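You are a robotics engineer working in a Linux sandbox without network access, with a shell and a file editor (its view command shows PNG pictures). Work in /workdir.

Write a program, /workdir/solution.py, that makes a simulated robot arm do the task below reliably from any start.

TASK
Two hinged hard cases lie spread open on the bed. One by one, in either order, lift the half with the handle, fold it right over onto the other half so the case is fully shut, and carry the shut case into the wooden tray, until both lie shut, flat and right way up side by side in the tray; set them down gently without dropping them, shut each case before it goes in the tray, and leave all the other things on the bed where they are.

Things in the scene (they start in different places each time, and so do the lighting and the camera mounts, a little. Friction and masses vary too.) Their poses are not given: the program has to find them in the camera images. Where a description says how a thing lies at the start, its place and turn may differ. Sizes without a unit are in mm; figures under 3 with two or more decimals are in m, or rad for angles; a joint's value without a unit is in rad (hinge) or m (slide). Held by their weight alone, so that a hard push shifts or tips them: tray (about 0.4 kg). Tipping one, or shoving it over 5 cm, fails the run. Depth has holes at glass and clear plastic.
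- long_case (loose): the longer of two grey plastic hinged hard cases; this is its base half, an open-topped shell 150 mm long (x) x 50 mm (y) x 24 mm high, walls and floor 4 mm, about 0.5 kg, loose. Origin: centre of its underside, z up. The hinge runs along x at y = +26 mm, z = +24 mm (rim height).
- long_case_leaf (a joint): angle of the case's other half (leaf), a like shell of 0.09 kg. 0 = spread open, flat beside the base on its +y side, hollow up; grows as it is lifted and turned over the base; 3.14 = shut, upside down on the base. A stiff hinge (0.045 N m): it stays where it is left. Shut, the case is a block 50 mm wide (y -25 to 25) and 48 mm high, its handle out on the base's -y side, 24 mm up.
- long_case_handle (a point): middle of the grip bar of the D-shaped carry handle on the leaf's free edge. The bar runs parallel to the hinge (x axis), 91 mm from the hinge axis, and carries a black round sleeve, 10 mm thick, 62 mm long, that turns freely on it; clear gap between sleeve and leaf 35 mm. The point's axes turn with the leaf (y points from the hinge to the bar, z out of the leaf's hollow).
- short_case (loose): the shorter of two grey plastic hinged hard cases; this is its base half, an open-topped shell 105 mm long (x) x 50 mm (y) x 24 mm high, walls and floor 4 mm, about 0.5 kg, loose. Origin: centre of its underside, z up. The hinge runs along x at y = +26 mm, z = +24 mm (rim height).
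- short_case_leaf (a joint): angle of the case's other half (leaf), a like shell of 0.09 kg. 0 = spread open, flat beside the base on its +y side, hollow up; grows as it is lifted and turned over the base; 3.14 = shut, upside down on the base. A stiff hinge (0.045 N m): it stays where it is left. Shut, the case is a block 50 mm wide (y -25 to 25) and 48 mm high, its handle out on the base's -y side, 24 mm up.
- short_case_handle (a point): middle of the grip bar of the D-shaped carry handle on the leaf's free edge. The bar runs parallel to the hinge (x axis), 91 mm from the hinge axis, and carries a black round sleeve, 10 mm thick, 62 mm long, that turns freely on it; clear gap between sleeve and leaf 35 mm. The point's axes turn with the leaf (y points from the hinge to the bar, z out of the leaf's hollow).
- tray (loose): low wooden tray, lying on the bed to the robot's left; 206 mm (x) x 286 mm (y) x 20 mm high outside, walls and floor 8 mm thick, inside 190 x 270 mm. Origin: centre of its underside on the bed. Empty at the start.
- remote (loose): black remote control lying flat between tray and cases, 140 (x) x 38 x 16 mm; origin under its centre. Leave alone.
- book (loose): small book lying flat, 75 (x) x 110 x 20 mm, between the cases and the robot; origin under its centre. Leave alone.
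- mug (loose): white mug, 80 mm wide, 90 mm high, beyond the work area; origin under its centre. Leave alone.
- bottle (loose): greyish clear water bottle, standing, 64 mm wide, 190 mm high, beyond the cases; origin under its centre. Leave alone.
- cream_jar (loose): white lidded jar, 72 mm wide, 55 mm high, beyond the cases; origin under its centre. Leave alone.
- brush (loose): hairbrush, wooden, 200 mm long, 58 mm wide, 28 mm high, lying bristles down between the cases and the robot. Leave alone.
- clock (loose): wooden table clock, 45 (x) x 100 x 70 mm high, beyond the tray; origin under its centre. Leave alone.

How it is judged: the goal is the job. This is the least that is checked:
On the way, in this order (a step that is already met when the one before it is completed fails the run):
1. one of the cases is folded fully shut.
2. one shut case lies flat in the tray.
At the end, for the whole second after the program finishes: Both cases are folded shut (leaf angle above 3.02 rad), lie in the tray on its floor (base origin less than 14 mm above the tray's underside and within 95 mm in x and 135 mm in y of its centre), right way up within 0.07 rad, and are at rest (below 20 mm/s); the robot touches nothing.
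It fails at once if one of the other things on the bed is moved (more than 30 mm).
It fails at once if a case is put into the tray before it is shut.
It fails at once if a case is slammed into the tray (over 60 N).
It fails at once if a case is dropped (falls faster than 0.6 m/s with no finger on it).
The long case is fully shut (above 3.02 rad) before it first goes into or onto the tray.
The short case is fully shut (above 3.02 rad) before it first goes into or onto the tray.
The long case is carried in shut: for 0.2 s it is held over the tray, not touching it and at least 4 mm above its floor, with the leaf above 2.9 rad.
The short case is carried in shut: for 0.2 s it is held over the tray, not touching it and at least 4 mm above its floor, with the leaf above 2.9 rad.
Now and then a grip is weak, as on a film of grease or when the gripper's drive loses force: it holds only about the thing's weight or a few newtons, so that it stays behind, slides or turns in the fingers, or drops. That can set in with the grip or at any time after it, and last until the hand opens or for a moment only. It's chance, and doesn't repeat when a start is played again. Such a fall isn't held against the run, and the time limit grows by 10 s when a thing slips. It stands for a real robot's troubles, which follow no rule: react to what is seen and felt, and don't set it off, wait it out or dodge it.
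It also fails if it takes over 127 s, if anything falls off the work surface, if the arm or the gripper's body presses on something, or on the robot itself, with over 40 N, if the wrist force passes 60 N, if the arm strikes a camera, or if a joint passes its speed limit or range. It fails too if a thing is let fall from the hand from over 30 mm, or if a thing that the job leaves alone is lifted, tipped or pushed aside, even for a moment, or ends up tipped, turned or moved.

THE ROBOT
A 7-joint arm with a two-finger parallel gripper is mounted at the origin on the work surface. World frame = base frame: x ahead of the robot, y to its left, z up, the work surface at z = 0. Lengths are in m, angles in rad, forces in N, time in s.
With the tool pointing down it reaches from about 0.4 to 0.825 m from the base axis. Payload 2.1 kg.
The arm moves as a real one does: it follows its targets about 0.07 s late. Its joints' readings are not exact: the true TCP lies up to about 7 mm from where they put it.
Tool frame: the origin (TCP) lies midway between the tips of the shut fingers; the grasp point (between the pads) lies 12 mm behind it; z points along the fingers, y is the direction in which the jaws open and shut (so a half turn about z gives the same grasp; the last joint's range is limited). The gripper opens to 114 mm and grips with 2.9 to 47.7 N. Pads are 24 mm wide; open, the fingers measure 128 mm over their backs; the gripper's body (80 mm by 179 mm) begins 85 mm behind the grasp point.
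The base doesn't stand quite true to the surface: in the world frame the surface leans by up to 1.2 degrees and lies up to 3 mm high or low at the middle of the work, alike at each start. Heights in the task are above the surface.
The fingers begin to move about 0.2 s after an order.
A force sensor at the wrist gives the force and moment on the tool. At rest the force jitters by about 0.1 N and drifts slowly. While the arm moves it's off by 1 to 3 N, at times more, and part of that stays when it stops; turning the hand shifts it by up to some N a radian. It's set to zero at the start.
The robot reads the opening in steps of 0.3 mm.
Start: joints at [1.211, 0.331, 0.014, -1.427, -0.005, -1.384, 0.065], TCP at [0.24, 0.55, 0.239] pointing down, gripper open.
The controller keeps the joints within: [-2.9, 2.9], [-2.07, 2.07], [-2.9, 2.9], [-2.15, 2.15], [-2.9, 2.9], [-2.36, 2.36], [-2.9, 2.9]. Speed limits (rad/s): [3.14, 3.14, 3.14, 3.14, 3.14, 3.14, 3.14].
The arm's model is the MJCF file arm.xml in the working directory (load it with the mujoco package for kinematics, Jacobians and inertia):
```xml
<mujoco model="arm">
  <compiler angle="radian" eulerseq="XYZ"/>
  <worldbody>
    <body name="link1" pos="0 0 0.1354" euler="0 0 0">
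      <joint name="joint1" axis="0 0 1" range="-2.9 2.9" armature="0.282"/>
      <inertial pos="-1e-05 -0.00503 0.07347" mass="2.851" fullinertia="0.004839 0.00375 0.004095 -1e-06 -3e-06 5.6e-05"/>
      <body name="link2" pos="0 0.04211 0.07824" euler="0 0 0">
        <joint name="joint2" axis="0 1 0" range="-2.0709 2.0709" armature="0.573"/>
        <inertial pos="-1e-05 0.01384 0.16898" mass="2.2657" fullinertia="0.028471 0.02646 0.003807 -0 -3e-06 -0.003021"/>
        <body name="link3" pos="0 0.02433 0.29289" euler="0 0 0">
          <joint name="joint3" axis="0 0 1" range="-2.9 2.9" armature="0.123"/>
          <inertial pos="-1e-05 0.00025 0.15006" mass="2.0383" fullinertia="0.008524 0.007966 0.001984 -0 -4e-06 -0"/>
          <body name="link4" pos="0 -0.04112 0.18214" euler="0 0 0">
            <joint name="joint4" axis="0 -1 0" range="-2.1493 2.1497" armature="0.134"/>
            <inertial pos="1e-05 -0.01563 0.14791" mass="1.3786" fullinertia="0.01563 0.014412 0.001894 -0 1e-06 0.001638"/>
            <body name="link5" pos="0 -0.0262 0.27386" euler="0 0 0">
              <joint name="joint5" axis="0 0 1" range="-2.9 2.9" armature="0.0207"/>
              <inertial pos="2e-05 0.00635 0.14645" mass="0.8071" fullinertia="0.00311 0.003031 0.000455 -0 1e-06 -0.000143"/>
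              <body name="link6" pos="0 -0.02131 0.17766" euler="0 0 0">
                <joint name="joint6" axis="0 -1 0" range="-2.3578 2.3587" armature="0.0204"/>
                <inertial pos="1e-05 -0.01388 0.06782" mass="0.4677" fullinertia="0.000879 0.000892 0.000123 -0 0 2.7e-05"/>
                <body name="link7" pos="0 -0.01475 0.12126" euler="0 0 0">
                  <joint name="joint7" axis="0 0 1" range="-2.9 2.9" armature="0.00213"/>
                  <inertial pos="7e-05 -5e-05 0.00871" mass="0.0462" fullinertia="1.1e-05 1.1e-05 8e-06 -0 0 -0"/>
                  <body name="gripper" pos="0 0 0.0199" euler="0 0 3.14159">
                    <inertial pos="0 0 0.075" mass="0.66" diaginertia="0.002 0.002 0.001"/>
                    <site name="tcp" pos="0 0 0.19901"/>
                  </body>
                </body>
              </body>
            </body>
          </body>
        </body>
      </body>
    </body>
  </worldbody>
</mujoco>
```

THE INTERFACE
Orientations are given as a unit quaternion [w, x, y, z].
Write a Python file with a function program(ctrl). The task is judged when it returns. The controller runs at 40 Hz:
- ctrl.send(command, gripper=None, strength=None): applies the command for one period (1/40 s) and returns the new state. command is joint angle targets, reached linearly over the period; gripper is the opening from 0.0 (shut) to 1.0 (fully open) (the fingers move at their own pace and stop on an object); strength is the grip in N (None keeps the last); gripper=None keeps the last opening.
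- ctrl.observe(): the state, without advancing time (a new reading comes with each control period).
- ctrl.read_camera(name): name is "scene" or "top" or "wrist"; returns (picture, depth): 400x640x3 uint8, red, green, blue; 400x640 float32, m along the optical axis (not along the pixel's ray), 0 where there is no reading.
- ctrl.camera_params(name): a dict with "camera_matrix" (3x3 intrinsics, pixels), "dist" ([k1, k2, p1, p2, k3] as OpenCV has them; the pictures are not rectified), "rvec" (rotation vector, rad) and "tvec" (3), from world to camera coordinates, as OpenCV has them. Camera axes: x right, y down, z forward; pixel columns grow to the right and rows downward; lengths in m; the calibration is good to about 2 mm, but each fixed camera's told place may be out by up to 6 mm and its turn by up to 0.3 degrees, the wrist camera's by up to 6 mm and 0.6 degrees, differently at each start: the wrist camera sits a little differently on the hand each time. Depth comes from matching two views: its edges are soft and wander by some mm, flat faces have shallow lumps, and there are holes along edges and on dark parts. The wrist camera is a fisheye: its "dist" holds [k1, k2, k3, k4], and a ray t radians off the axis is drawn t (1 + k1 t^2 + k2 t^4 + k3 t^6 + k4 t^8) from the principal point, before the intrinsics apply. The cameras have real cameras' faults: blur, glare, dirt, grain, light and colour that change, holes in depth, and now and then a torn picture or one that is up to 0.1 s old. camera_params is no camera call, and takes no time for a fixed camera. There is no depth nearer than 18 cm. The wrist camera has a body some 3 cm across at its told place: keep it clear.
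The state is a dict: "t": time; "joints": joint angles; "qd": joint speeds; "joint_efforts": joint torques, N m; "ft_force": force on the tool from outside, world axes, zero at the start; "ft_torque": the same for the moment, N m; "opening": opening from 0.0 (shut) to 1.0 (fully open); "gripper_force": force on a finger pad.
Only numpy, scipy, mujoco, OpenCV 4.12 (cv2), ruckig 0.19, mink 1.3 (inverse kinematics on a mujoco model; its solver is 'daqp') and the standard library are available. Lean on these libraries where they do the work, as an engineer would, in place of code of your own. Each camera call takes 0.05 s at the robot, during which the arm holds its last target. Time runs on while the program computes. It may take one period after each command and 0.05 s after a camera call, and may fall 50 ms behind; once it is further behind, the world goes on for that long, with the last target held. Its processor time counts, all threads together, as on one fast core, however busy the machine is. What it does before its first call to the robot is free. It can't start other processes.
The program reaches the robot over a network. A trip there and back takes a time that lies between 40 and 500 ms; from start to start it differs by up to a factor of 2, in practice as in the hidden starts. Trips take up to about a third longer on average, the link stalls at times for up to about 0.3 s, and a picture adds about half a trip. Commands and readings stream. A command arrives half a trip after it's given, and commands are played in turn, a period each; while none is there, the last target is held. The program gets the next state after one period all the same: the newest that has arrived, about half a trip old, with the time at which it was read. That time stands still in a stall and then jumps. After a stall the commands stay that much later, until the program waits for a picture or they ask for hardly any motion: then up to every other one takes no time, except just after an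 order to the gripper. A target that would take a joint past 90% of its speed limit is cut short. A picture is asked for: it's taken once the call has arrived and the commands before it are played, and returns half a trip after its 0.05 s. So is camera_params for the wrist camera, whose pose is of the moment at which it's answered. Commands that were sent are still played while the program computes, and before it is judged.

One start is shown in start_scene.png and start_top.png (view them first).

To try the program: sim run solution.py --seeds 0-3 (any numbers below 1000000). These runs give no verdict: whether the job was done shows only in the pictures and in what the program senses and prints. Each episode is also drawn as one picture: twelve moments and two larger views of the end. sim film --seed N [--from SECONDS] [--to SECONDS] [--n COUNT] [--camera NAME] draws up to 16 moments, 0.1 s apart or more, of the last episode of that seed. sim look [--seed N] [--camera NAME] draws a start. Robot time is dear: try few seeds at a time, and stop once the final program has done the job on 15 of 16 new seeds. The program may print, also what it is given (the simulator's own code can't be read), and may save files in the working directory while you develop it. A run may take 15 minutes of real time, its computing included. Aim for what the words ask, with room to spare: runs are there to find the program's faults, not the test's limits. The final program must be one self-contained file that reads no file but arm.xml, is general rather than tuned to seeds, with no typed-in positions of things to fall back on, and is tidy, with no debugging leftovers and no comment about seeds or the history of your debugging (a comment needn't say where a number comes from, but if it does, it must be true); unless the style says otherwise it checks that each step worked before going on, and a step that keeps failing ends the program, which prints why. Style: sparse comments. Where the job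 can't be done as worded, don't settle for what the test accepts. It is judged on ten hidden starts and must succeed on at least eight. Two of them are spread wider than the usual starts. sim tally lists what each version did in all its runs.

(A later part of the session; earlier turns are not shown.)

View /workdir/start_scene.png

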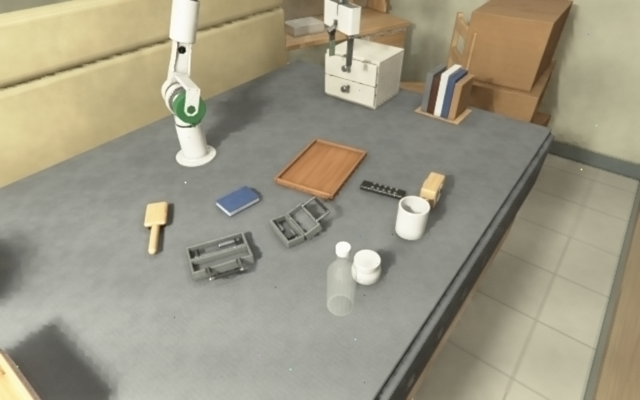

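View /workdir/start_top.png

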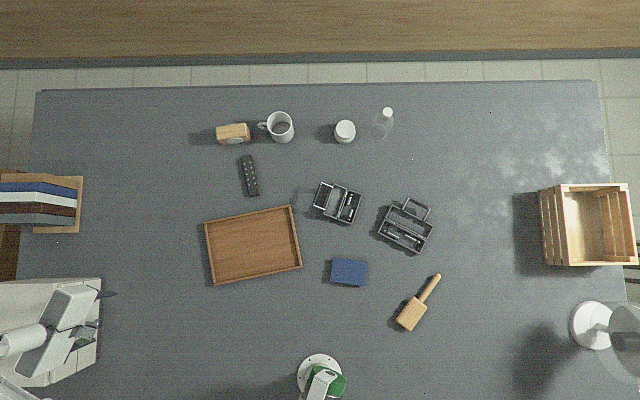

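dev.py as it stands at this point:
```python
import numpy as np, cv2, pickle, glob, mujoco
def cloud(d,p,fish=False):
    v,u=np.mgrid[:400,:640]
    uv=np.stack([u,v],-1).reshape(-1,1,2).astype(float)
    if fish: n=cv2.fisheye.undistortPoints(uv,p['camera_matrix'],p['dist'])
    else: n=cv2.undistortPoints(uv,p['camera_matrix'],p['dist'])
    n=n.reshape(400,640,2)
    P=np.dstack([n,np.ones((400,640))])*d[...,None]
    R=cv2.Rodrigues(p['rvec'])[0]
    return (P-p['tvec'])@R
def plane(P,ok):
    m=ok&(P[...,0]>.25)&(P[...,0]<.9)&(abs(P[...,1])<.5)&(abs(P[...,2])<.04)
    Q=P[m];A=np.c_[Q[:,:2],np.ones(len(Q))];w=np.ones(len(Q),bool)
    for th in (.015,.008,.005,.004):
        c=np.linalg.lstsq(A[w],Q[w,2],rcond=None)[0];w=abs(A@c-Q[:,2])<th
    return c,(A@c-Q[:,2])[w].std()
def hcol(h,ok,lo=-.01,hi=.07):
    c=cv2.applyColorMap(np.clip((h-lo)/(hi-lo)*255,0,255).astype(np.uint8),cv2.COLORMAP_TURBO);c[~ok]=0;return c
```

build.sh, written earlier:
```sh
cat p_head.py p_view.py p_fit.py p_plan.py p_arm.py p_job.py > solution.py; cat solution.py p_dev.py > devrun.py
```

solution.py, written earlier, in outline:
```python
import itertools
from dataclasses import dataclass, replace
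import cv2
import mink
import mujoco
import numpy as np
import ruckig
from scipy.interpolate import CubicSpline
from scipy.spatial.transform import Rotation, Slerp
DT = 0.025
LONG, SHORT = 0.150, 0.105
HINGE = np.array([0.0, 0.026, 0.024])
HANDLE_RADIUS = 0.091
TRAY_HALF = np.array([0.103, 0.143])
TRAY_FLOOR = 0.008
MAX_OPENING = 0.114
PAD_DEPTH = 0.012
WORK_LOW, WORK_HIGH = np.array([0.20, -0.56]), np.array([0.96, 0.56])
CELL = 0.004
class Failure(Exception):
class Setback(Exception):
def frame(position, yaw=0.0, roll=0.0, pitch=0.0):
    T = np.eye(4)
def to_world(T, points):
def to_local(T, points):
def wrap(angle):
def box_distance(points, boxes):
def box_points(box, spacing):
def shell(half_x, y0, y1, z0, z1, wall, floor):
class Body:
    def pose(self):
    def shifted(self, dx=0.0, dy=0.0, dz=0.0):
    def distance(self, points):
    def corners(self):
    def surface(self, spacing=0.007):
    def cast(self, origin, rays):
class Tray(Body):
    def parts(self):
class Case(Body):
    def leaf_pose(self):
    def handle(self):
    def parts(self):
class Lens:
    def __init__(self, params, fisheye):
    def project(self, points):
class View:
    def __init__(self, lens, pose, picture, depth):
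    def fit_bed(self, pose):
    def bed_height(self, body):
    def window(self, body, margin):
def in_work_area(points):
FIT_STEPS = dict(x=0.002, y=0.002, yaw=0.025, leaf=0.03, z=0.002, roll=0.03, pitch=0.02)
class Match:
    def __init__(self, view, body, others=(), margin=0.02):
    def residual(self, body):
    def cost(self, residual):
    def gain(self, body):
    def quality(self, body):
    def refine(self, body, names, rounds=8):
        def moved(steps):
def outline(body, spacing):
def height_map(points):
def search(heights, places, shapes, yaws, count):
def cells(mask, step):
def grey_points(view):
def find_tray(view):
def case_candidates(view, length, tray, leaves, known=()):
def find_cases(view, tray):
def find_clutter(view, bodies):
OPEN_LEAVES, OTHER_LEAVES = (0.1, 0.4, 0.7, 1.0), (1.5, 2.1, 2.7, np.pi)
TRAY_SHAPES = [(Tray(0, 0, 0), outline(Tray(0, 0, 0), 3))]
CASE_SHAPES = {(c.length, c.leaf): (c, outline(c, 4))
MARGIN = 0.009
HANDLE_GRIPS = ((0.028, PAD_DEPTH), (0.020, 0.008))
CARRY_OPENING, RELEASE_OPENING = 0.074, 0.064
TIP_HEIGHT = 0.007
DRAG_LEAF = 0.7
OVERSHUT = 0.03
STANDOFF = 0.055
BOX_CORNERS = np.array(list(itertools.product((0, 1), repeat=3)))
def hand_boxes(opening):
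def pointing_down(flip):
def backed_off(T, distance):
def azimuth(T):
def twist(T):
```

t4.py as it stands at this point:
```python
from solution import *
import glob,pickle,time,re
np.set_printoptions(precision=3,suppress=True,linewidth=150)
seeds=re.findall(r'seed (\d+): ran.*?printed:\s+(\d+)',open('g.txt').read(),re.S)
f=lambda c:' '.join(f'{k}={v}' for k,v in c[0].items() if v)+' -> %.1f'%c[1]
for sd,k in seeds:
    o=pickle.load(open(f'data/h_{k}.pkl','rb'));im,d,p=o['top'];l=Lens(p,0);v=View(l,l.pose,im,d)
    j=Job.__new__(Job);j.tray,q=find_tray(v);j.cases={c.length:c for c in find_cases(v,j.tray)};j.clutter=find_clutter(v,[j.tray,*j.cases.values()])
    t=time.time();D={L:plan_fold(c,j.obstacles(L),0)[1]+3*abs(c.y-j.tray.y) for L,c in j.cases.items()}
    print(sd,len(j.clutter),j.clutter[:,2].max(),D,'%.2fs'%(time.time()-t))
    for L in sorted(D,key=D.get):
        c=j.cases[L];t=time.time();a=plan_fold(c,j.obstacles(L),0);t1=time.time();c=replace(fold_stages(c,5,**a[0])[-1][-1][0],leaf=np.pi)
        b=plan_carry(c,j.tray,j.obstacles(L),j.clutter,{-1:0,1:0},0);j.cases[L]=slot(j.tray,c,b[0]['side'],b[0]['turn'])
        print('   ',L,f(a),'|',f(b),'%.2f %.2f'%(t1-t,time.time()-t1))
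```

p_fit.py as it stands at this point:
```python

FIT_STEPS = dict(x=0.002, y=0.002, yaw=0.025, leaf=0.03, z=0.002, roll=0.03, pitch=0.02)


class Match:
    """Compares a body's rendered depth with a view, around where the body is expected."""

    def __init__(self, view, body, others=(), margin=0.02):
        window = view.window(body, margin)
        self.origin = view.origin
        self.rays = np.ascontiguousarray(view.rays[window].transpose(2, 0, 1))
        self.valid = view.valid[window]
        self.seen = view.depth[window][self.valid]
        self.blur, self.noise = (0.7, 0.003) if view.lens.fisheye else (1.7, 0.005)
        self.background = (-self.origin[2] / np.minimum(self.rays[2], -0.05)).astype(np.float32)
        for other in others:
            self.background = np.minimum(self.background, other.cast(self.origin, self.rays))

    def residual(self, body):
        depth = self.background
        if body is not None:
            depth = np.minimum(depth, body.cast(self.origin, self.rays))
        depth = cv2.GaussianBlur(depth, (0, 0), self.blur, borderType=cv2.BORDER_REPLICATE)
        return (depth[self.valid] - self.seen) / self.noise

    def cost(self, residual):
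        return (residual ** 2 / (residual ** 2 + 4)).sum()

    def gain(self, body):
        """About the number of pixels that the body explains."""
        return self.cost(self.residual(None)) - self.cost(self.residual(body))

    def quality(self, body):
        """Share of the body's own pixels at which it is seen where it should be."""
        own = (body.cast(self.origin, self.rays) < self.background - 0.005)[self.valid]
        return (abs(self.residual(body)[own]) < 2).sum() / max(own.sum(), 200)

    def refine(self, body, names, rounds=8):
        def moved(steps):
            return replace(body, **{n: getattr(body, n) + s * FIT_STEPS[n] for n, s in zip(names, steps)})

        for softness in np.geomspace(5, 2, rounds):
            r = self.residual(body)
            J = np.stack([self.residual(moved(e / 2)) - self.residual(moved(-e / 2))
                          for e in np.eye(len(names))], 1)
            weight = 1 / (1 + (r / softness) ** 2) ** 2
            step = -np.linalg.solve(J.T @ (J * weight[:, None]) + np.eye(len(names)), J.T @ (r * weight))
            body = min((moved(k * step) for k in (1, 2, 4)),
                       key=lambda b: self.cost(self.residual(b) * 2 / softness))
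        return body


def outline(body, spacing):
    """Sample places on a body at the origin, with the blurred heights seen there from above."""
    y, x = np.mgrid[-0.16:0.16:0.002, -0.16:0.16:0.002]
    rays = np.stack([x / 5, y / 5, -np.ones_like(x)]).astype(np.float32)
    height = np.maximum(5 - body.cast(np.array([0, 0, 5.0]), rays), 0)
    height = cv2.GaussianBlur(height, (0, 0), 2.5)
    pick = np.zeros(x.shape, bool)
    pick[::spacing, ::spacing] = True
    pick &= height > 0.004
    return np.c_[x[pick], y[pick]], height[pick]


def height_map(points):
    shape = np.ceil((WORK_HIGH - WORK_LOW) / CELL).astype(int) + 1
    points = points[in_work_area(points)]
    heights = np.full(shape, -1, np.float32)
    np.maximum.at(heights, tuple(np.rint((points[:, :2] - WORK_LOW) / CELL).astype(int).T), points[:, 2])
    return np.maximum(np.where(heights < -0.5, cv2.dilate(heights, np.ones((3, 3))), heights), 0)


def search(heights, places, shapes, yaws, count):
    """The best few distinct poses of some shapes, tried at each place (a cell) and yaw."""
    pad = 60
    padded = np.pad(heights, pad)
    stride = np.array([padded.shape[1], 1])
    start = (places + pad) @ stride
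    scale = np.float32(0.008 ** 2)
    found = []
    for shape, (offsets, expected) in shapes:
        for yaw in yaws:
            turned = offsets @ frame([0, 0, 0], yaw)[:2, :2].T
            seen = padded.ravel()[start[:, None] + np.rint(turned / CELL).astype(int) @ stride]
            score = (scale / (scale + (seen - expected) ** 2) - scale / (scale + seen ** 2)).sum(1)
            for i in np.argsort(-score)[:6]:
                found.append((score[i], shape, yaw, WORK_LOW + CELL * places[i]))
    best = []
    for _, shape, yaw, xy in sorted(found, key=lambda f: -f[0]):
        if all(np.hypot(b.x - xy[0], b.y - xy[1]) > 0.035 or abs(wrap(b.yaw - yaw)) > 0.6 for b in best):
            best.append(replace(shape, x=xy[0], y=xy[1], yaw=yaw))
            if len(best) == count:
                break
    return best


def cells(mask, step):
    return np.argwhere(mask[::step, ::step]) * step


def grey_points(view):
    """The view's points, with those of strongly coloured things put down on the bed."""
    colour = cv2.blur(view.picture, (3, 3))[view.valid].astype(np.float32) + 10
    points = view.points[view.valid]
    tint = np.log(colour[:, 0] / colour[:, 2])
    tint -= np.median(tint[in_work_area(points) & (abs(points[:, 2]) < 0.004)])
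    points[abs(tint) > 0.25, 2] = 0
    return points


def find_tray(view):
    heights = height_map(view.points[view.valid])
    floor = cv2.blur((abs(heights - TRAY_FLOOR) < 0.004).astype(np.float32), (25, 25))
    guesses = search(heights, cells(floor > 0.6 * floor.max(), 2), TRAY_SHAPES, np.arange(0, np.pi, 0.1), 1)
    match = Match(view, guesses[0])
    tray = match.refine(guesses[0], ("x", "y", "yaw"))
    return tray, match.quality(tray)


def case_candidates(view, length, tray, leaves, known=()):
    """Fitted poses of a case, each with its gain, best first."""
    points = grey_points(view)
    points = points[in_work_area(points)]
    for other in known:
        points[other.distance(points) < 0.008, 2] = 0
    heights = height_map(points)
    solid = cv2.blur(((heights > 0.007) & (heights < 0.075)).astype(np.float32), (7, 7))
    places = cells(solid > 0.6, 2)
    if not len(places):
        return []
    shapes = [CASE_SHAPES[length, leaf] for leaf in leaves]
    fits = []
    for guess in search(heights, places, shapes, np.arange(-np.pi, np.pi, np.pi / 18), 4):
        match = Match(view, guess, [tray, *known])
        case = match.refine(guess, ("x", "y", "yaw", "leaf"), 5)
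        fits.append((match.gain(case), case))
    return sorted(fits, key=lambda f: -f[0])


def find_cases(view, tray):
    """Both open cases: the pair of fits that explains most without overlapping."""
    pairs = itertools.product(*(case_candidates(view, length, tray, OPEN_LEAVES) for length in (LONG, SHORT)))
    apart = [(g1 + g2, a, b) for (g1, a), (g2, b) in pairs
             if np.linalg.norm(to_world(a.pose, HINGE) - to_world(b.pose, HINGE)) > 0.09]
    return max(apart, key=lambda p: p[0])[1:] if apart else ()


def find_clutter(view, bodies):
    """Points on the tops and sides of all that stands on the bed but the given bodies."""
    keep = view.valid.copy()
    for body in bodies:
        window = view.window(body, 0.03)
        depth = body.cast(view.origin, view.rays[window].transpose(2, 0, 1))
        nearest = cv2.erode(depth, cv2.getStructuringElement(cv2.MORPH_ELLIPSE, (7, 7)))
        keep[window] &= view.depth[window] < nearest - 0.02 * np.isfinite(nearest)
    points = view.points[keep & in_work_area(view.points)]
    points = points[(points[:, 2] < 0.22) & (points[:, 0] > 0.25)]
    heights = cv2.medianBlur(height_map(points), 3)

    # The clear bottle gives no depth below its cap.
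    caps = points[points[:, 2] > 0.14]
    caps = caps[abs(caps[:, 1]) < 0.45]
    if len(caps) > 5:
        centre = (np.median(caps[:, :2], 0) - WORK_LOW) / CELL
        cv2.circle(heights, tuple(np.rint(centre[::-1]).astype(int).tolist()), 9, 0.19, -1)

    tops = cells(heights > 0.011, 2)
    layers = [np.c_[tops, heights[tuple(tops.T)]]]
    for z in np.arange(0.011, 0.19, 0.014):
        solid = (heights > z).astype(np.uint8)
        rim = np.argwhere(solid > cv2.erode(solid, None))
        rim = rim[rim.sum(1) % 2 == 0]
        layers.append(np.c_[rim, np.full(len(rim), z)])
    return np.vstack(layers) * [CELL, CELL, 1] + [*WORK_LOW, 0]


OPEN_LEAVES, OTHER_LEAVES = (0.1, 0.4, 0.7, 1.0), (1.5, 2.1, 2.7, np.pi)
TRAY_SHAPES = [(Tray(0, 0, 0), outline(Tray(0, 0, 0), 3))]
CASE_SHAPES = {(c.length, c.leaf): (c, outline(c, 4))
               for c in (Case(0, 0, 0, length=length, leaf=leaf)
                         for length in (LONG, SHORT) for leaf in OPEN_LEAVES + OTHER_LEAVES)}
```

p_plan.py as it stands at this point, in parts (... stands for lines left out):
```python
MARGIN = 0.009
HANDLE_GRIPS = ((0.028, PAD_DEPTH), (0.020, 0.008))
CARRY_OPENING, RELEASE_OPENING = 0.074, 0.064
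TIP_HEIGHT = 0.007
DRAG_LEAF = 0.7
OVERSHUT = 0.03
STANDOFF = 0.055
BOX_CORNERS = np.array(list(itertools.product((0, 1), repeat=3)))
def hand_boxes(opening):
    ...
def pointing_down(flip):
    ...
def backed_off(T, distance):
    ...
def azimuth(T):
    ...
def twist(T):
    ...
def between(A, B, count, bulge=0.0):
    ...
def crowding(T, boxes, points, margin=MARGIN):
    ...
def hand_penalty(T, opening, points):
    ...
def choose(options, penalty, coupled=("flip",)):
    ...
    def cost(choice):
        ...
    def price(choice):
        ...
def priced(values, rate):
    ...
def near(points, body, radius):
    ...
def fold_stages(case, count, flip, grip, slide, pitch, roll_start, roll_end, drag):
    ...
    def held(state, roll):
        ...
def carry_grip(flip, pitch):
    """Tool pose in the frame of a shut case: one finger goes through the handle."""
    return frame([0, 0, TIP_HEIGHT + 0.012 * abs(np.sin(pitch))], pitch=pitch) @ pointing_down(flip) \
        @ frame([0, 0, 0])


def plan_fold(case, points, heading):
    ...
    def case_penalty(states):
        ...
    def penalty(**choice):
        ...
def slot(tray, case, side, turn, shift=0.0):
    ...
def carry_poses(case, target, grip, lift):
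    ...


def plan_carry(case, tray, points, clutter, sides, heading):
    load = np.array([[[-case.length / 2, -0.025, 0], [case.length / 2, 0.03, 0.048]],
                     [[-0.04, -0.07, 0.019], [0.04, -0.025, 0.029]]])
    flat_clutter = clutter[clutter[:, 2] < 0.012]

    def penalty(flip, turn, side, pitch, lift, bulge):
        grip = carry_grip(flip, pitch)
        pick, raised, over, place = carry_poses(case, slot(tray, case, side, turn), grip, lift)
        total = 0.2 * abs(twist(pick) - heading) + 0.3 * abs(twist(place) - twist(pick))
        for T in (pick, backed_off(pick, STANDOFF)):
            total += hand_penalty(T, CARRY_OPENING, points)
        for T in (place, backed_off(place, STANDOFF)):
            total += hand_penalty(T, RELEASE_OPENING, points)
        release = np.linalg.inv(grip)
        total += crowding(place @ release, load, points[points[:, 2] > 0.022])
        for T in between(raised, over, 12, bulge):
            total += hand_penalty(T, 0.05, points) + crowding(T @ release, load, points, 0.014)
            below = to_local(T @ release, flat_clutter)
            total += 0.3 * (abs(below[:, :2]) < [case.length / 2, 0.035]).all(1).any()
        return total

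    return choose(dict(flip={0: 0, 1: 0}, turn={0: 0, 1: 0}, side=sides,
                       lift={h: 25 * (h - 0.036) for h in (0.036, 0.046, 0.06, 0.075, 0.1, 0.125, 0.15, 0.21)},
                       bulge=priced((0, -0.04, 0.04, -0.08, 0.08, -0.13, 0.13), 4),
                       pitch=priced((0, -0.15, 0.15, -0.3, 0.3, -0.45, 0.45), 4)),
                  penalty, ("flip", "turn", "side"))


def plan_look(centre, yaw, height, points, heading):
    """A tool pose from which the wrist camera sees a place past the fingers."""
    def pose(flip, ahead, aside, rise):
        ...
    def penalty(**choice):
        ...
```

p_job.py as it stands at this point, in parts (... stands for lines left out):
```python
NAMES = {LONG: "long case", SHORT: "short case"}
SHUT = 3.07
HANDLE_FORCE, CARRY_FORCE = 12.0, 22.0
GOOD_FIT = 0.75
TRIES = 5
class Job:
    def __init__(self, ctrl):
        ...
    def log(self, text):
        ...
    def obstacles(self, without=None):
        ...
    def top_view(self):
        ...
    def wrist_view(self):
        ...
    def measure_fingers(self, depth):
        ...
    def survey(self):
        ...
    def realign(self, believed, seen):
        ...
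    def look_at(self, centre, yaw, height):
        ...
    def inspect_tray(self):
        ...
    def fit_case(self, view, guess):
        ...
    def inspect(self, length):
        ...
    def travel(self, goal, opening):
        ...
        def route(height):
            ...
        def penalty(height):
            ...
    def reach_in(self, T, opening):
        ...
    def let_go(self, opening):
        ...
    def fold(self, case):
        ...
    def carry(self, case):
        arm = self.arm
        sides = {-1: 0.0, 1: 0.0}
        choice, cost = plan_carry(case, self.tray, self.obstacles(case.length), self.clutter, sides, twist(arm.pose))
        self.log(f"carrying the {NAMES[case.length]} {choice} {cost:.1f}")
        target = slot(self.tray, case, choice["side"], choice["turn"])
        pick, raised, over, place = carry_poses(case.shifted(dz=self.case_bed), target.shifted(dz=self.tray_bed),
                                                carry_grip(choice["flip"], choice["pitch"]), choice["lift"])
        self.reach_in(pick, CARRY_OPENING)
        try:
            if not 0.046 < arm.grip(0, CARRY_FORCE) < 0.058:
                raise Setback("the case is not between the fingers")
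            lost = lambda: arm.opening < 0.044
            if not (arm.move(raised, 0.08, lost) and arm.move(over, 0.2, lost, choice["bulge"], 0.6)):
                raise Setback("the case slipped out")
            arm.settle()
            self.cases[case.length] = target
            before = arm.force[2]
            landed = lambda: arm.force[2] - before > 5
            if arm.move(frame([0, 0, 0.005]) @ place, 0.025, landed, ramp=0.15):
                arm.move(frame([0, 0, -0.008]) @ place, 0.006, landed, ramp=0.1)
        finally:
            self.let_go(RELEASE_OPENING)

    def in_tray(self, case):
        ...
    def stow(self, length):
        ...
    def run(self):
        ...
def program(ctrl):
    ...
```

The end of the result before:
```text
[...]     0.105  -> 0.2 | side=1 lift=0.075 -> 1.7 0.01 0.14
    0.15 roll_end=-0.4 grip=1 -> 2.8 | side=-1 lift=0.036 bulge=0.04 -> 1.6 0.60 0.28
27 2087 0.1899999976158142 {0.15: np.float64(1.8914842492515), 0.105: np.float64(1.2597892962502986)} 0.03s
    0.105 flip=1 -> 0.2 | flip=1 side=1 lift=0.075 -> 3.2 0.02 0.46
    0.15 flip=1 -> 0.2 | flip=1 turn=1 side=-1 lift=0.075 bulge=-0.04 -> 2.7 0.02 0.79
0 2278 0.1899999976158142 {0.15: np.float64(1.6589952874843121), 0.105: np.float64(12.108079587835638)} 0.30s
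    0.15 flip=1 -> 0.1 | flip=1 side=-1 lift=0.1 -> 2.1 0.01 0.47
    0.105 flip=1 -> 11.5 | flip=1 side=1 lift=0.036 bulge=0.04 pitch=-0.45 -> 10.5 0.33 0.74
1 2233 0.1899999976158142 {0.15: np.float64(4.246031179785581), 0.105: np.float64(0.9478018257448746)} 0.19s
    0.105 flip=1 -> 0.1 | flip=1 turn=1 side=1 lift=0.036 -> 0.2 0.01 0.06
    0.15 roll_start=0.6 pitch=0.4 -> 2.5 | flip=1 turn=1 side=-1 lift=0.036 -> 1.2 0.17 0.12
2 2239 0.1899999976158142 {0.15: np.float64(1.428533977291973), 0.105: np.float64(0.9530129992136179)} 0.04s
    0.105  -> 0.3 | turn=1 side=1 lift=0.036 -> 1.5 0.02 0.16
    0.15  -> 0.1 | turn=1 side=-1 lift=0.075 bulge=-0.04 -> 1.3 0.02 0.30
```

```bash
cd /workdir; cat > t5.py <<'E'
from solution import *
from dev import hcol
import glob,pickle,time,re
seeds=dict(re.findall(r'seed (\d+): ran.*?printed:\s+(\d+)',open('g.txt').read(),re.S));ims=[]
for sd in '0 21 18 26 17 24'.split():
    o=pickle.load(open(f'data/h_{seeds[sd]}.pkl','rb'));im,d,p=o['top'];l=Lens(p,0);v=View(l,l.pose,im,d)
    tray,q=find_tray(v);cs=find_cases(v,tray);cl=find_clutter(v,[tray,*cs])
    I=np.zeros((500,640,3),np.uint8);px=lambda p:(int((.52-p[1])*640),int((.95-p[0])*640))
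    for b in (tray,*cs):
        for p in b.surface(): cv2.circle(I,px(p),1,(110,110,110),-1)
    for p in cl[np.argsort(cl[:,2])]: cv2.circle(I,px(p),1,hcol(np.array([[p[2]]]),np.array([[True]]),-.02,.12)[0,0].tolist(),-1)
    ims.append(I)
cv2.imwrite('m.png',np.vstack([np.hstack(ims[:3]),np.hstack(ims[3:])]))
E
python t5.py
```

View /workdir/m.png

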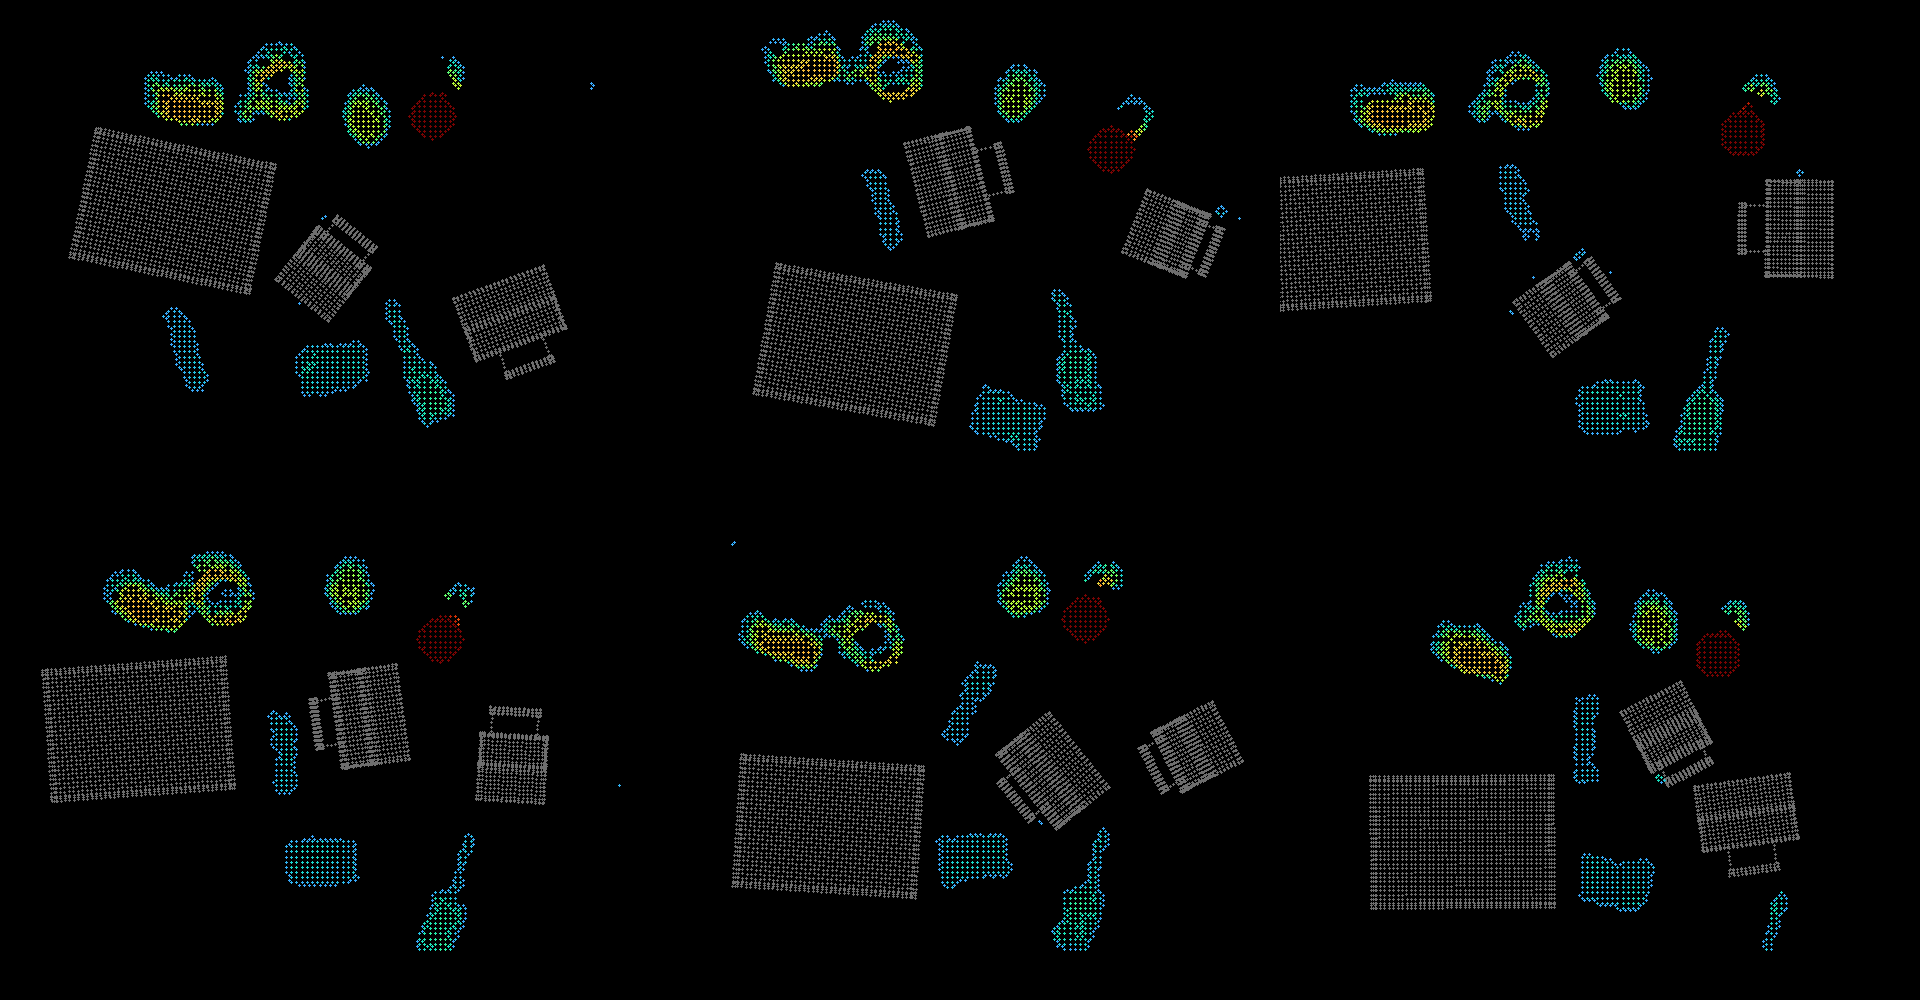

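```bash
cd /workdir; python - <<'E'
s=open('p_fit.py').read()
s=s.replace('''(points[:, 0] > 0.25)]
    heights = cv2.medianBlur(height_map(points), 3)
''','''(points[:, 0] > 0.25)]
    heights = cv2.medianBlur(height_map(points), 3)
    _, labels, stats, _ = cv2.connectedComponentsWithStats((heights > 0.011).astype(np.uint8))
    heights[stats[labels, cv2.CC_STAT_AREA] < 25] = 0
''')
open('p_fit.py','w').write(s)
s=open('p_plan.py').read()
s=s.replace(''' \\
        @ frame([0, 0, 0])''','')
s=s.replace('''pitch, lift, bulge):
''','''pitch, route):
        lift, bulge = route
''')
s=s.replace('''    return choose(dict(flip={0: 0, 1: 0}, turn={0: 0, 1: 0}, side=sides,
                       lift={h: 25 * (h - 0.036) for h in (0.036, 0.046, 0.06, 0.075, 0.1, 0.125, 0.15, 0.21)},
                       bulge=priced((0, -0.04, 0.04, -0.08, 0.08, -0.13, 0.13), 4),
''','''    routes = {(lift, bulge): 30 * (lift - 0.036) + 4 * abs(bulge)
              for lift in (0.036, 0.046, 0.074, 0.11, 0.21) for bulge in (0, -0.05, 0.05, -0.1, 0.1, -0.15)}
    return choose(dict(flip={0: 0, 1: 0}, turn={0: 0, 1: 0}, side=sides, route=routes,
''')
open('p_plan.py','w').write(s)
s=open('p_job.py').read()
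s=s.replace('choice["lift"]','lift').replace('choice["bulge"]','bulge').replace('''        target = slot(''','''        lift, bulge = choice["route"]
        target = slot(''')
open('p_job.py','w').write(s)
E
sh build.sh; OMP_NUM_THREADS=1 python t4.py | grep -A2 -E '^(0|21|18|26|27|14) '; sim run devrun.py --seeds 12
```

```text
14 2082 0.1899999976158142 {0.15: np.float64(4.202485159512611), 0.105: np.float64(6.387195470496828)} 1.77s
    0.15 flip=1 roll_end=-0.4 grip=1 -> 3.3 | flip=1 turn=1 side=1 route=(0.036, 0) pitch=-0.15 -> 2.5 0.64 1.36
    0.105 roll_start=0.4 -> 1.1 | side=-1 route=(0.074, 0) -> 1.9 0.02 0.20
--
18 2282 0.1899999976158142 {0.15: np.float64(2.320241610727273), 0.105: np.float64(1.1056694629673502)} 0.03s
    0.105 flip=1 -> 0.1 | flip=1 turn=1 side=-1 route=(0.036, 0) -> 0.3 0.01 0.08
    0.15  -> 0.1 | turn=1 side=1 route=(0.074, -0.1) -> 3.1 0.01 1.52
--
21 2316 0.1899999976158142 {0.15: np.float64(3.124657746264583), 0.105: np.float64(5.06773837020541)} 1.01s
    0.15 flip=1 drag=0.035 -> 2.8 | flip=1 side=-1 route=(0.036, -0.1) -> 1.3 0.49 0.21
    0.105 flip=1 roll_end=-0.2 -> 3.7 | flip=1 turn=1 side=1 route=(0.036, 0) pitch=0.15 -> 34.2 0.53 1.60
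--
26 2204 0.1899999976158142 {0.15: np.float64(3.9833299736317764), 0.105: np.float64(1.9860019754460532)} 0.82s
    0.105  -> 0.2 | side=1 route=(0.074, 0) -> 1.9 0.02 0.28
    0.15 roll_end=-0.4 grip=1 -> 2.8 | side=-1 route=(0.036, 0) -> 1.6 0.72 0.24
27 2075 0.1899999976158142 {0.15: np.float64(1.8914842492515), 0.105: np.float64(1.2597892962502986)} 0.02s
    0.105 flip=1 -> 0.2 | flip=1 side=1 route=(0.036, -0.05) -> 2.1 0.01 0.63
    0.15 flip=1 -> 0.2 | flip=1 turn=1 side=-1 route=(0.074, -0.05) -> 2.9 0.01 0.77
0 2269 0.1899999976158142 {0.15: np.float64(1.6589952874843121), 0.105: np.float64(0.8431242793573154)} 0.03s
    0.105 flip=1 -> 0.2 | flip=1 side=1 route=(0.036, 0) -> 0.6 0.02 0.13
    0.15 flip=1 -> 0.1 | flip=1 side=-1 route=(0.074, 0) -> 1.3 0.01 0.48
seed 12: ran (66.98 s, 2.69 s of it while the program computed)
  peaks (forces smoothed over 0.04 s; joint_speed as a share of its limit): {'wrist_N': 14.1, 'joint_speed': 0.21}
  printed:
       9.0 s  short case at (0.6073, -0.0949), yaw -0.276, leaf 0.293, fit 0.88
       9.0 s  folding the short case {'flip': 0, 'roll_start': 0, 'roll_end': 0, 'pitch': 0, 'drag': 0, 'slide': 0, 'grip': 0} 0.0
      20.6 s  short case at (0.6103, -0.0909), yaw -0.288, leaf 3.141, fit 0.94
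      20.6 s  carrying the short case {'flip': 0, 'turn': 1, 'side': -1, 'route': (0.036, 0), 'pitch': 0} 0.8
      35.2 s  short case at (0.5984, 0.3886), yaw -0.133, leaf 3.145, fit 0.94
      38.7 s  long case at (0.5397, -0.3143), yaw 2.360, leaf 0.205, fit 0.88
      38.7 s  folding the long case {'flip': 1, 'roll_start': 0, 'roll_end': 0, 'pitch': 0, 'drag': 0, 'slide': 0, 'grip': 0} 0.0
      50.3 s  long case at (0.5401, -0.3163), yaw 2.366, leaf 3.130, fit 0.96
      50.3 s  carrying the long case {'flip': 1, 'turn': 0, 'side': 1, 'route': (0.036, 0), 'pitch': 0} 0.7
      65.3 s  long case at (0.5775, 0.2225), yaw 3.001, leaf 3.140, fit 0.95
      65.3 s  both cases lie shut in the tray
    key 17569079
seed 12 drawn, picture: /workdir/pics/film_25_12.png
1 run
```

```bash
cd /workdir; cat > plot.py <<'E'
import sys,pickle,numpy as np,cv2,core0
st,im,par=pickle.load(open(f'data/r_{sys.argv[1]}.pkl','rb'))
t=np.array([s[3]['t'] for s in st]);t0,t1=(float(sys.argv[2]),float(sys.argv[3])) if len(sys.argv)>2 else (0,t[-1])
F=np.array([s[3]['ft_force'] for s in st]);M=np.array([s[3]['ft_torque'] for s in st]);P=np.array([core0.fk(s[3]['joints'])[:3,3] for s in st]);C=np.array([core0.fk(s[0])[:3,3] for s in st])
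rows=[('F',F,-15,15),('M',M,-1,1),('z',np.c_[P[:,2],C[:,2]]*1000,0,140),('open/gf',np.array([[s[3]['opening']*114,s[3]['gripper_force']] for s in st]),0,120)]
W,H=1800,260;out=[]
for n,Y,lo,hi in rows:
    I=np.full((H,W,3),255,np.uint8);X=lambda t:((t-t0)/(t1-t0)*W)
    for k in np.arange(int(t0),t1,2 if t1-t0>25 else 1): cv2.line(I,(int(X(k)),0),(int(X(k)),H),(225,)*3);cv2.putText(I,'%d'%k,(int(X(k)),H-3),0,.4,(0,0,0))
    for y in np.linspace(lo,hi,7 if n!='z' else 8): v=int(H-(y-lo)/(hi-lo)*H);cv2.line(I,(0,v),(W,v),(215,)*3);cv2.putText(I,'%.3g'%y,(0,v),0,.4,(0,0,0))
    for j in range(Y.shape[1]): cv2.polylines(I,[np.c_[X(t),H-(Y[:,j]-lo)/(hi-lo)*H].astype(np.int32)],0,[(0,0,255),(0,160,0),(255,0,0)][j])
    cv2.putText(I,n,(40,14),0,.5,(0,0,0));out.append(I)
cv2.imwrite('m.png',np.vstack(out))
E
python plot.py 17569079
```

View /workdir/m.png

View /workdir/pics/film_25_12.png

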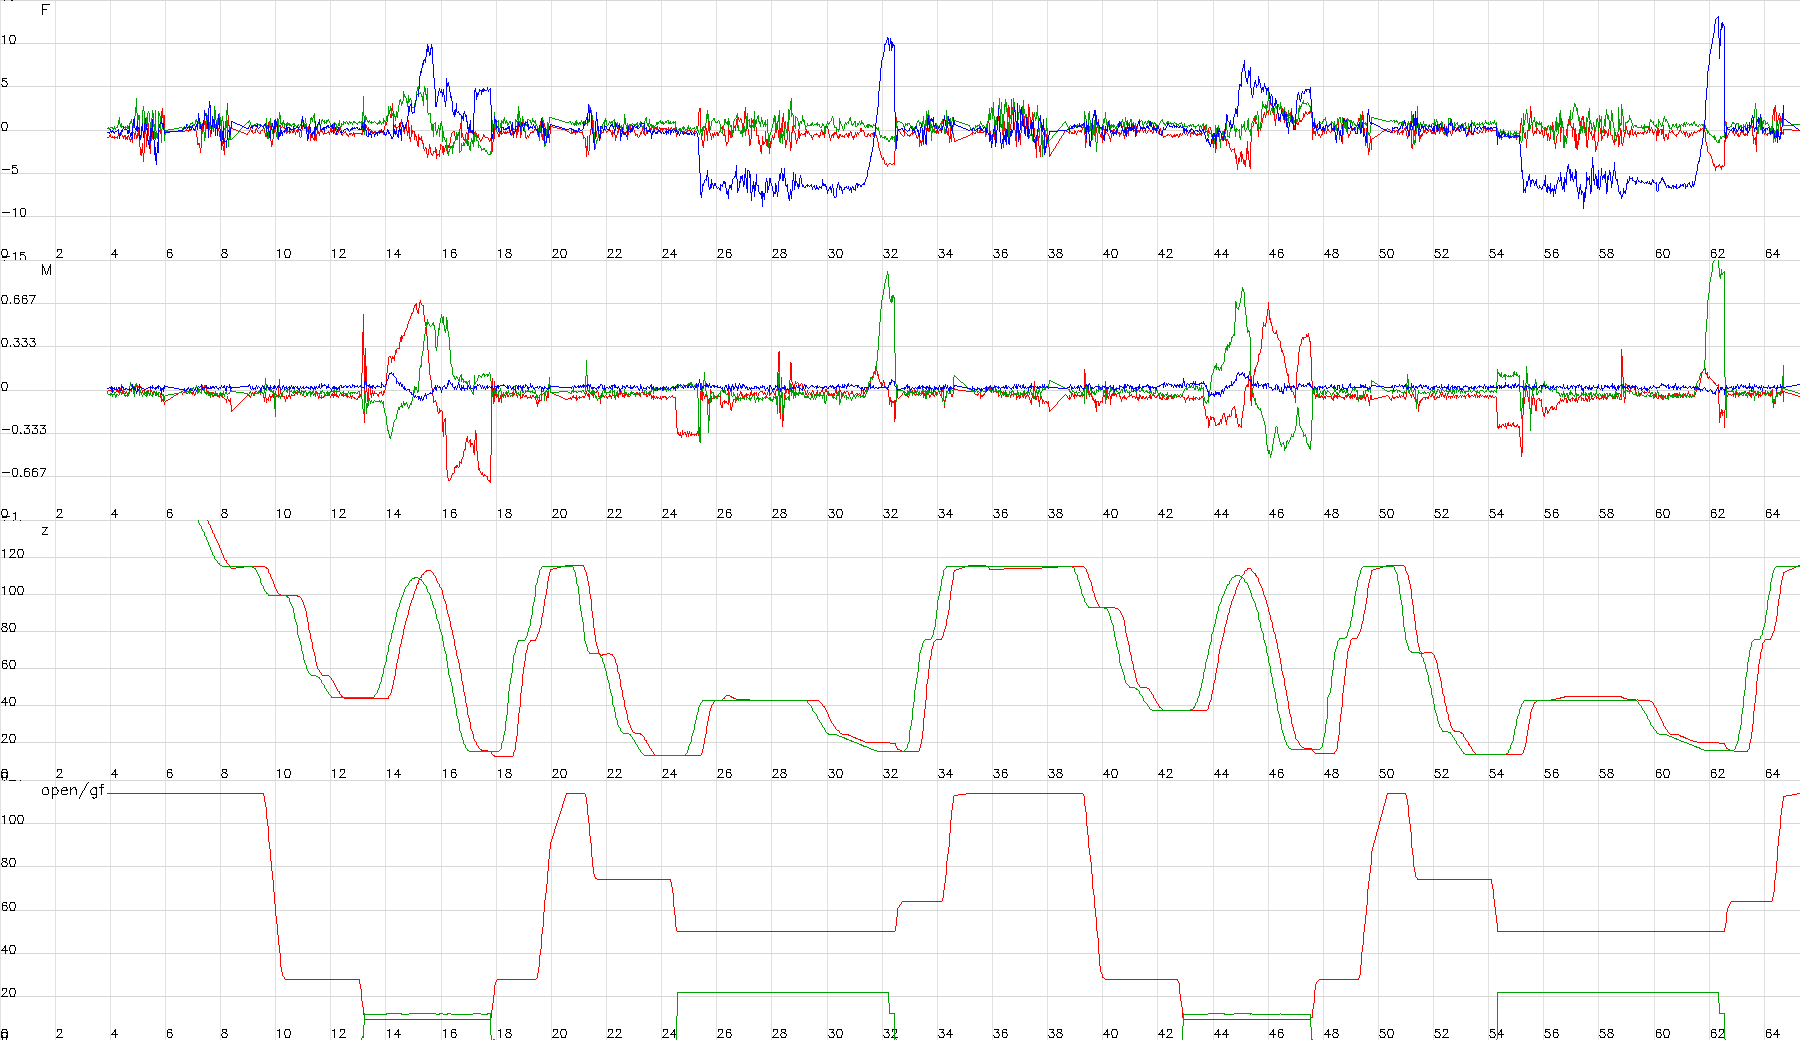

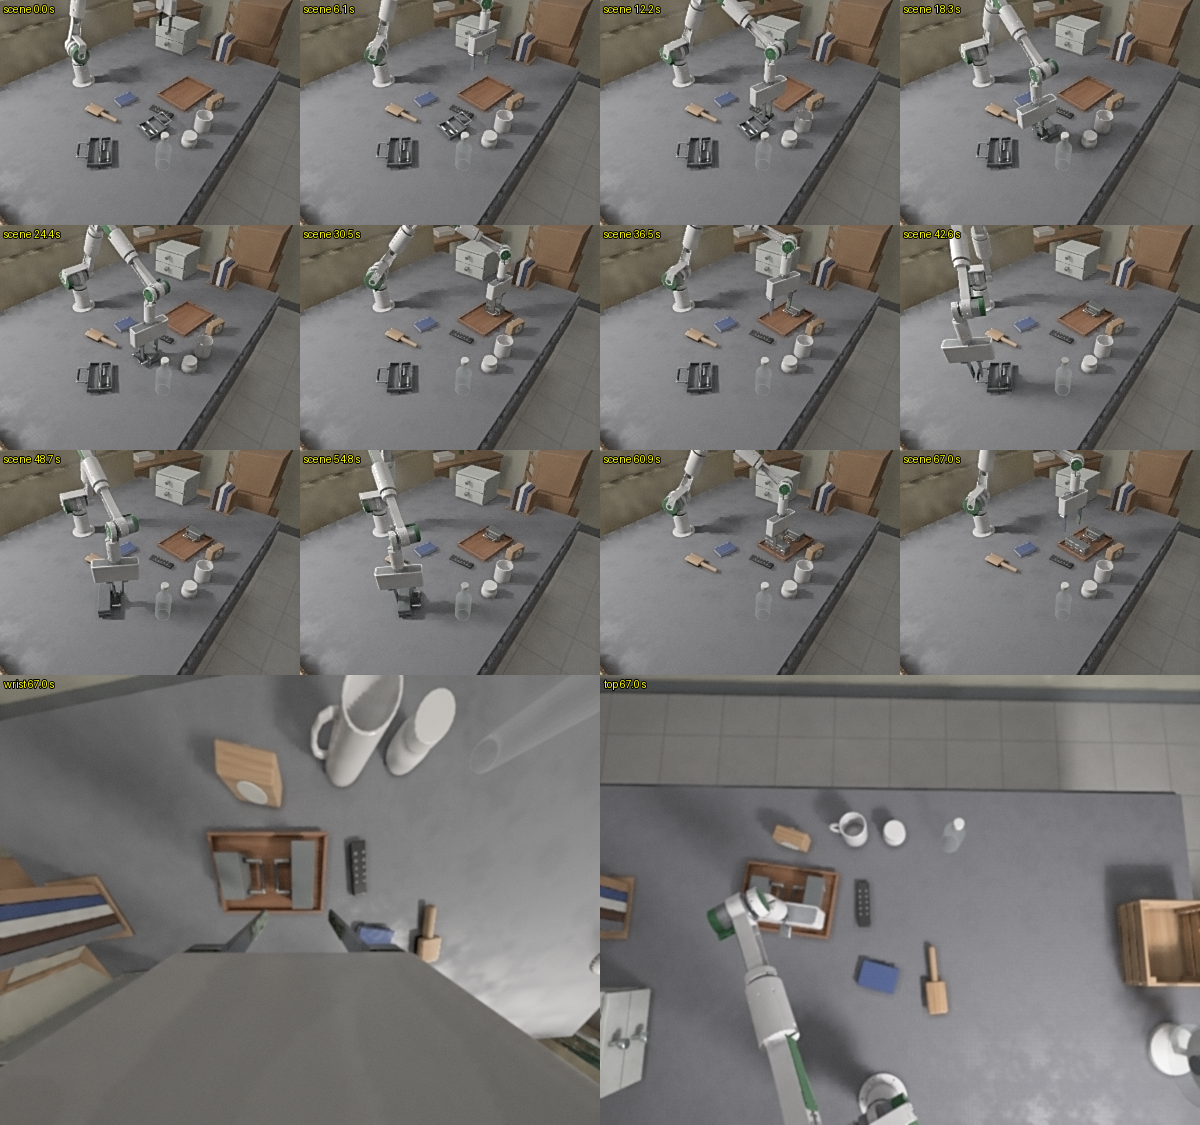

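```bash
cd /workdir; time sim run devrun.py --seeds 13,14,21,1 2>&1 | sed "s/'//g"
```

```text
seed 13: ran (67.65 s, 2.42 s of it while the program computed)
  peaks (forces smoothed over 0.04 s; joint_speed as a share of its limit): {wrist_N: 17.26, joint_speed: 0.53}
  printed:
       6.8 s  long case at (0.5495, -0.2161), yaw -2.471, leaf 0.310, fit 0.88
       6.8 s  folding the long case {flip: 1, roll_start: 0, roll_end: 0, pitch: 0.2, drag: 0, slide: 0, grip: 0} 0.4
      18.7 s  long case at (0.5517, -0.2162), yaw -2.458, leaf 3.142, fit 0.95
      18.7 s  carrying the long case {flip: 1, turn: 1, side: -1, route: (0.11, 0.05), pitch: 0} 2.9
      38.4 s  long case at (0.5583, 0.3723), yaw -0.096, leaf 3.133, fit 0.96
      41.2 s  short case at (0.4796, -0.0151), yaw 3.117, leaf 0.519, fit 0.87
      41.2 s  folding the short case {flip: 1, roll_start: 0, roll_end: 0, pitch: 0, drag: 0.02, slide: 0, grip: 0} 2.4
      53.5 s  short case at (0.4788, -0.0344), yaw 3.129, leaf 3.134, fit 0.95
      53.5 s  carrying the short case {flip: 1, turn: 0, side: 1, route: (0.036, -0.05), pitch: 0} 1.9
      66.1 s  short case at (0.5393, 0.2084), yaw 3.042, leaf 3.136, fit 0.95
      66.1 s  both cases lie shut in the tray
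    key 17575952
seed 14: ran (72.45 s, 3.42 s of it while the program computed)
  peaks (forces smoothed over 0.04 s; joint_speed as a share of its limit): {wrist_N: 17.88, joint_speed: 0.55}
  printed:
       8.2 s  long case at (0.4211, -0.0721), yaw -2.659, leaf 0.482, fit 0.88
       8.2 s  folding the long case {flip: 1, roll_start: 0, roll_end: -0.4, pitch: 0, drag: 0, slide: 0, grip: 1} 3.1
      23.3 s  long case at (0.4255, -0.0705), yaw -2.656, leaf 3.134, fit 0.95
      23.3 s  carrying the long case {flip: 0, turn: 0, side: 1, route: (0.036, 0.1), pitch: -0.15} 2.4
      39.1 s  long case at (0.6292, 0.3254), yaw 0.130, leaf 3.142, fit 0.94
      41.9 s  short case at (0.5666, -0.1931), yaw -1.994, leaf 0.288, fit 0.87
      41.9 s  folding the short case {flip: 0, roll_start: 0, roll_end: 0, pitch: 0, drag: 0, slide: 0, grip: 0} 0.0
      54.0 s  short case at (0.5686, -0.1961), yaw -1.988, leaf 3.130, fit 0.94
      54.0 s  carrying the short case {flip: 0, turn: 0, side: -1, route: (0.074, 0), pitch: 0} 1.6
      70.8 s  short case at (0.6470, 0.1919), yaw 0.125, leaf 3.139, fit 0.94
      70.8 s  both cases lie shut in the tray
    key 17640134
seed 21: ran (66.03 s, 4.06 s of it while the program computed)
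  peaks (forces smoothed over 0.04 s; joint_speed as a share of its limit): {wrist_N: 14.7, joint_speed: 0.54}
  printed:
       7.2 s  long case at (0.6608, 0.0558), yaw -2.891, leaf 0.188, fit 0.87
       7.2 s  folding the long case {flip: 1, roll_start: 0, roll_end: 0, pitch: 0, drag: 0.035, slide: 0, grip: 0} 2.7
      20.5 s  long case at (0.6705, 0.0184), yaw -2.879, leaf 3.135, fit 0.95
      20.5 s  carrying the long case {flip: 1, turn: 0, side: -1, route: (0.036, 0), pitch: 0} 1.5
      33.6 s  long case at (0.4272, 0.2358), yaw 2.993, leaf 3.132, fit 0.96
      36.6 s  short case at (0.5990, -0.2889), yaw 2.740, leaf 0.544, fit 0.87
      36.6 s  folding the short case {flip: 1, roll_start: 0, roll_end: -0.2, pitch: 0.2, drag: 0, slide: 0, grip: 1} 3.1
      47.6 s  short case at (0.5985, -0.2883), yaw 2.747, leaf 3.121, fit 0.94
      47.6 s  carrying the short case {flip: 1, turn: 1, side: 1, route: (0.036, 0), pitch: 0.15} 48.0
      64.5 s  short case at (0.4097, 0.1309), yaw -0.180, leaf 3.141, fit 0.93
      64.5 s  both cases lie shut in the tray
    key 17591156
seed 1: ran (62.35 s, 1.88 s of it while the program computed)
  peaks (forces smoothed over 0.04 s; joint_speed as a share of its limit): {wrist_N: 12.43, joint_speed: 0.62}
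  printed:
       6.2 s  short case at (0.6313, 0.0882), yaw 2.551, leaf 0.239, fit 0.88
       6.2 s  folding the short case {flip: 1, roll_start: 0, roll_end: 0, pitch: 0, drag: 0, slide: 0, grip: 0} 0.0
      17.6 s  short case at (0.6325, 0.0889), yaw 2.550, leaf 3.123, fit 0.94
      17.6 s  carrying the short case {flip: 1, turn: 1, side: 1, route: (0.036, 0), pitch: 0} 0.1
      31.2 s  short case at (0.5265, 0.4184), yaw -2.982, leaf 3.128, fit 0.94
      34.3 s  long case at (0.5385, -0.2119), yaw -1.881, leaf 0.513, fit 0.87
      34.3 s  folding the long case {flip: 0, roll_start: 0.6, roll_end: 0, pitch: 0.4, drag: 0, slide: 0, grip: 0} 2.3
      45.7 s  long case at (0.5415, -0.2127), yaw -1.885, leaf 3.143, fit 0.93
      45.7 s  carrying the long case {flip: 0, turn: 0, side: -1, route: (0.036, 0.05), pitch: 0} 0.6
      60.8 s  long case at (0.5458, 0.3135), yaw 0.187, leaf 3.136, fit 0.95
      60.8 s  both cases lie shut in the tray
    key 17323451
seed 1 drawn, picture: /workdir/pics/film_29_1.png
seed 13 drawn, picture: /workdir/pics/film_29_13.png
seed 14 drawn, picture: /workdir/pics/film_29_14.png
seed 21 drawn, picture: /workdir/pics/film_29_21.png
4 run

real	1m31.324s
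user	0m0.040s
sys	0m0.016s
```

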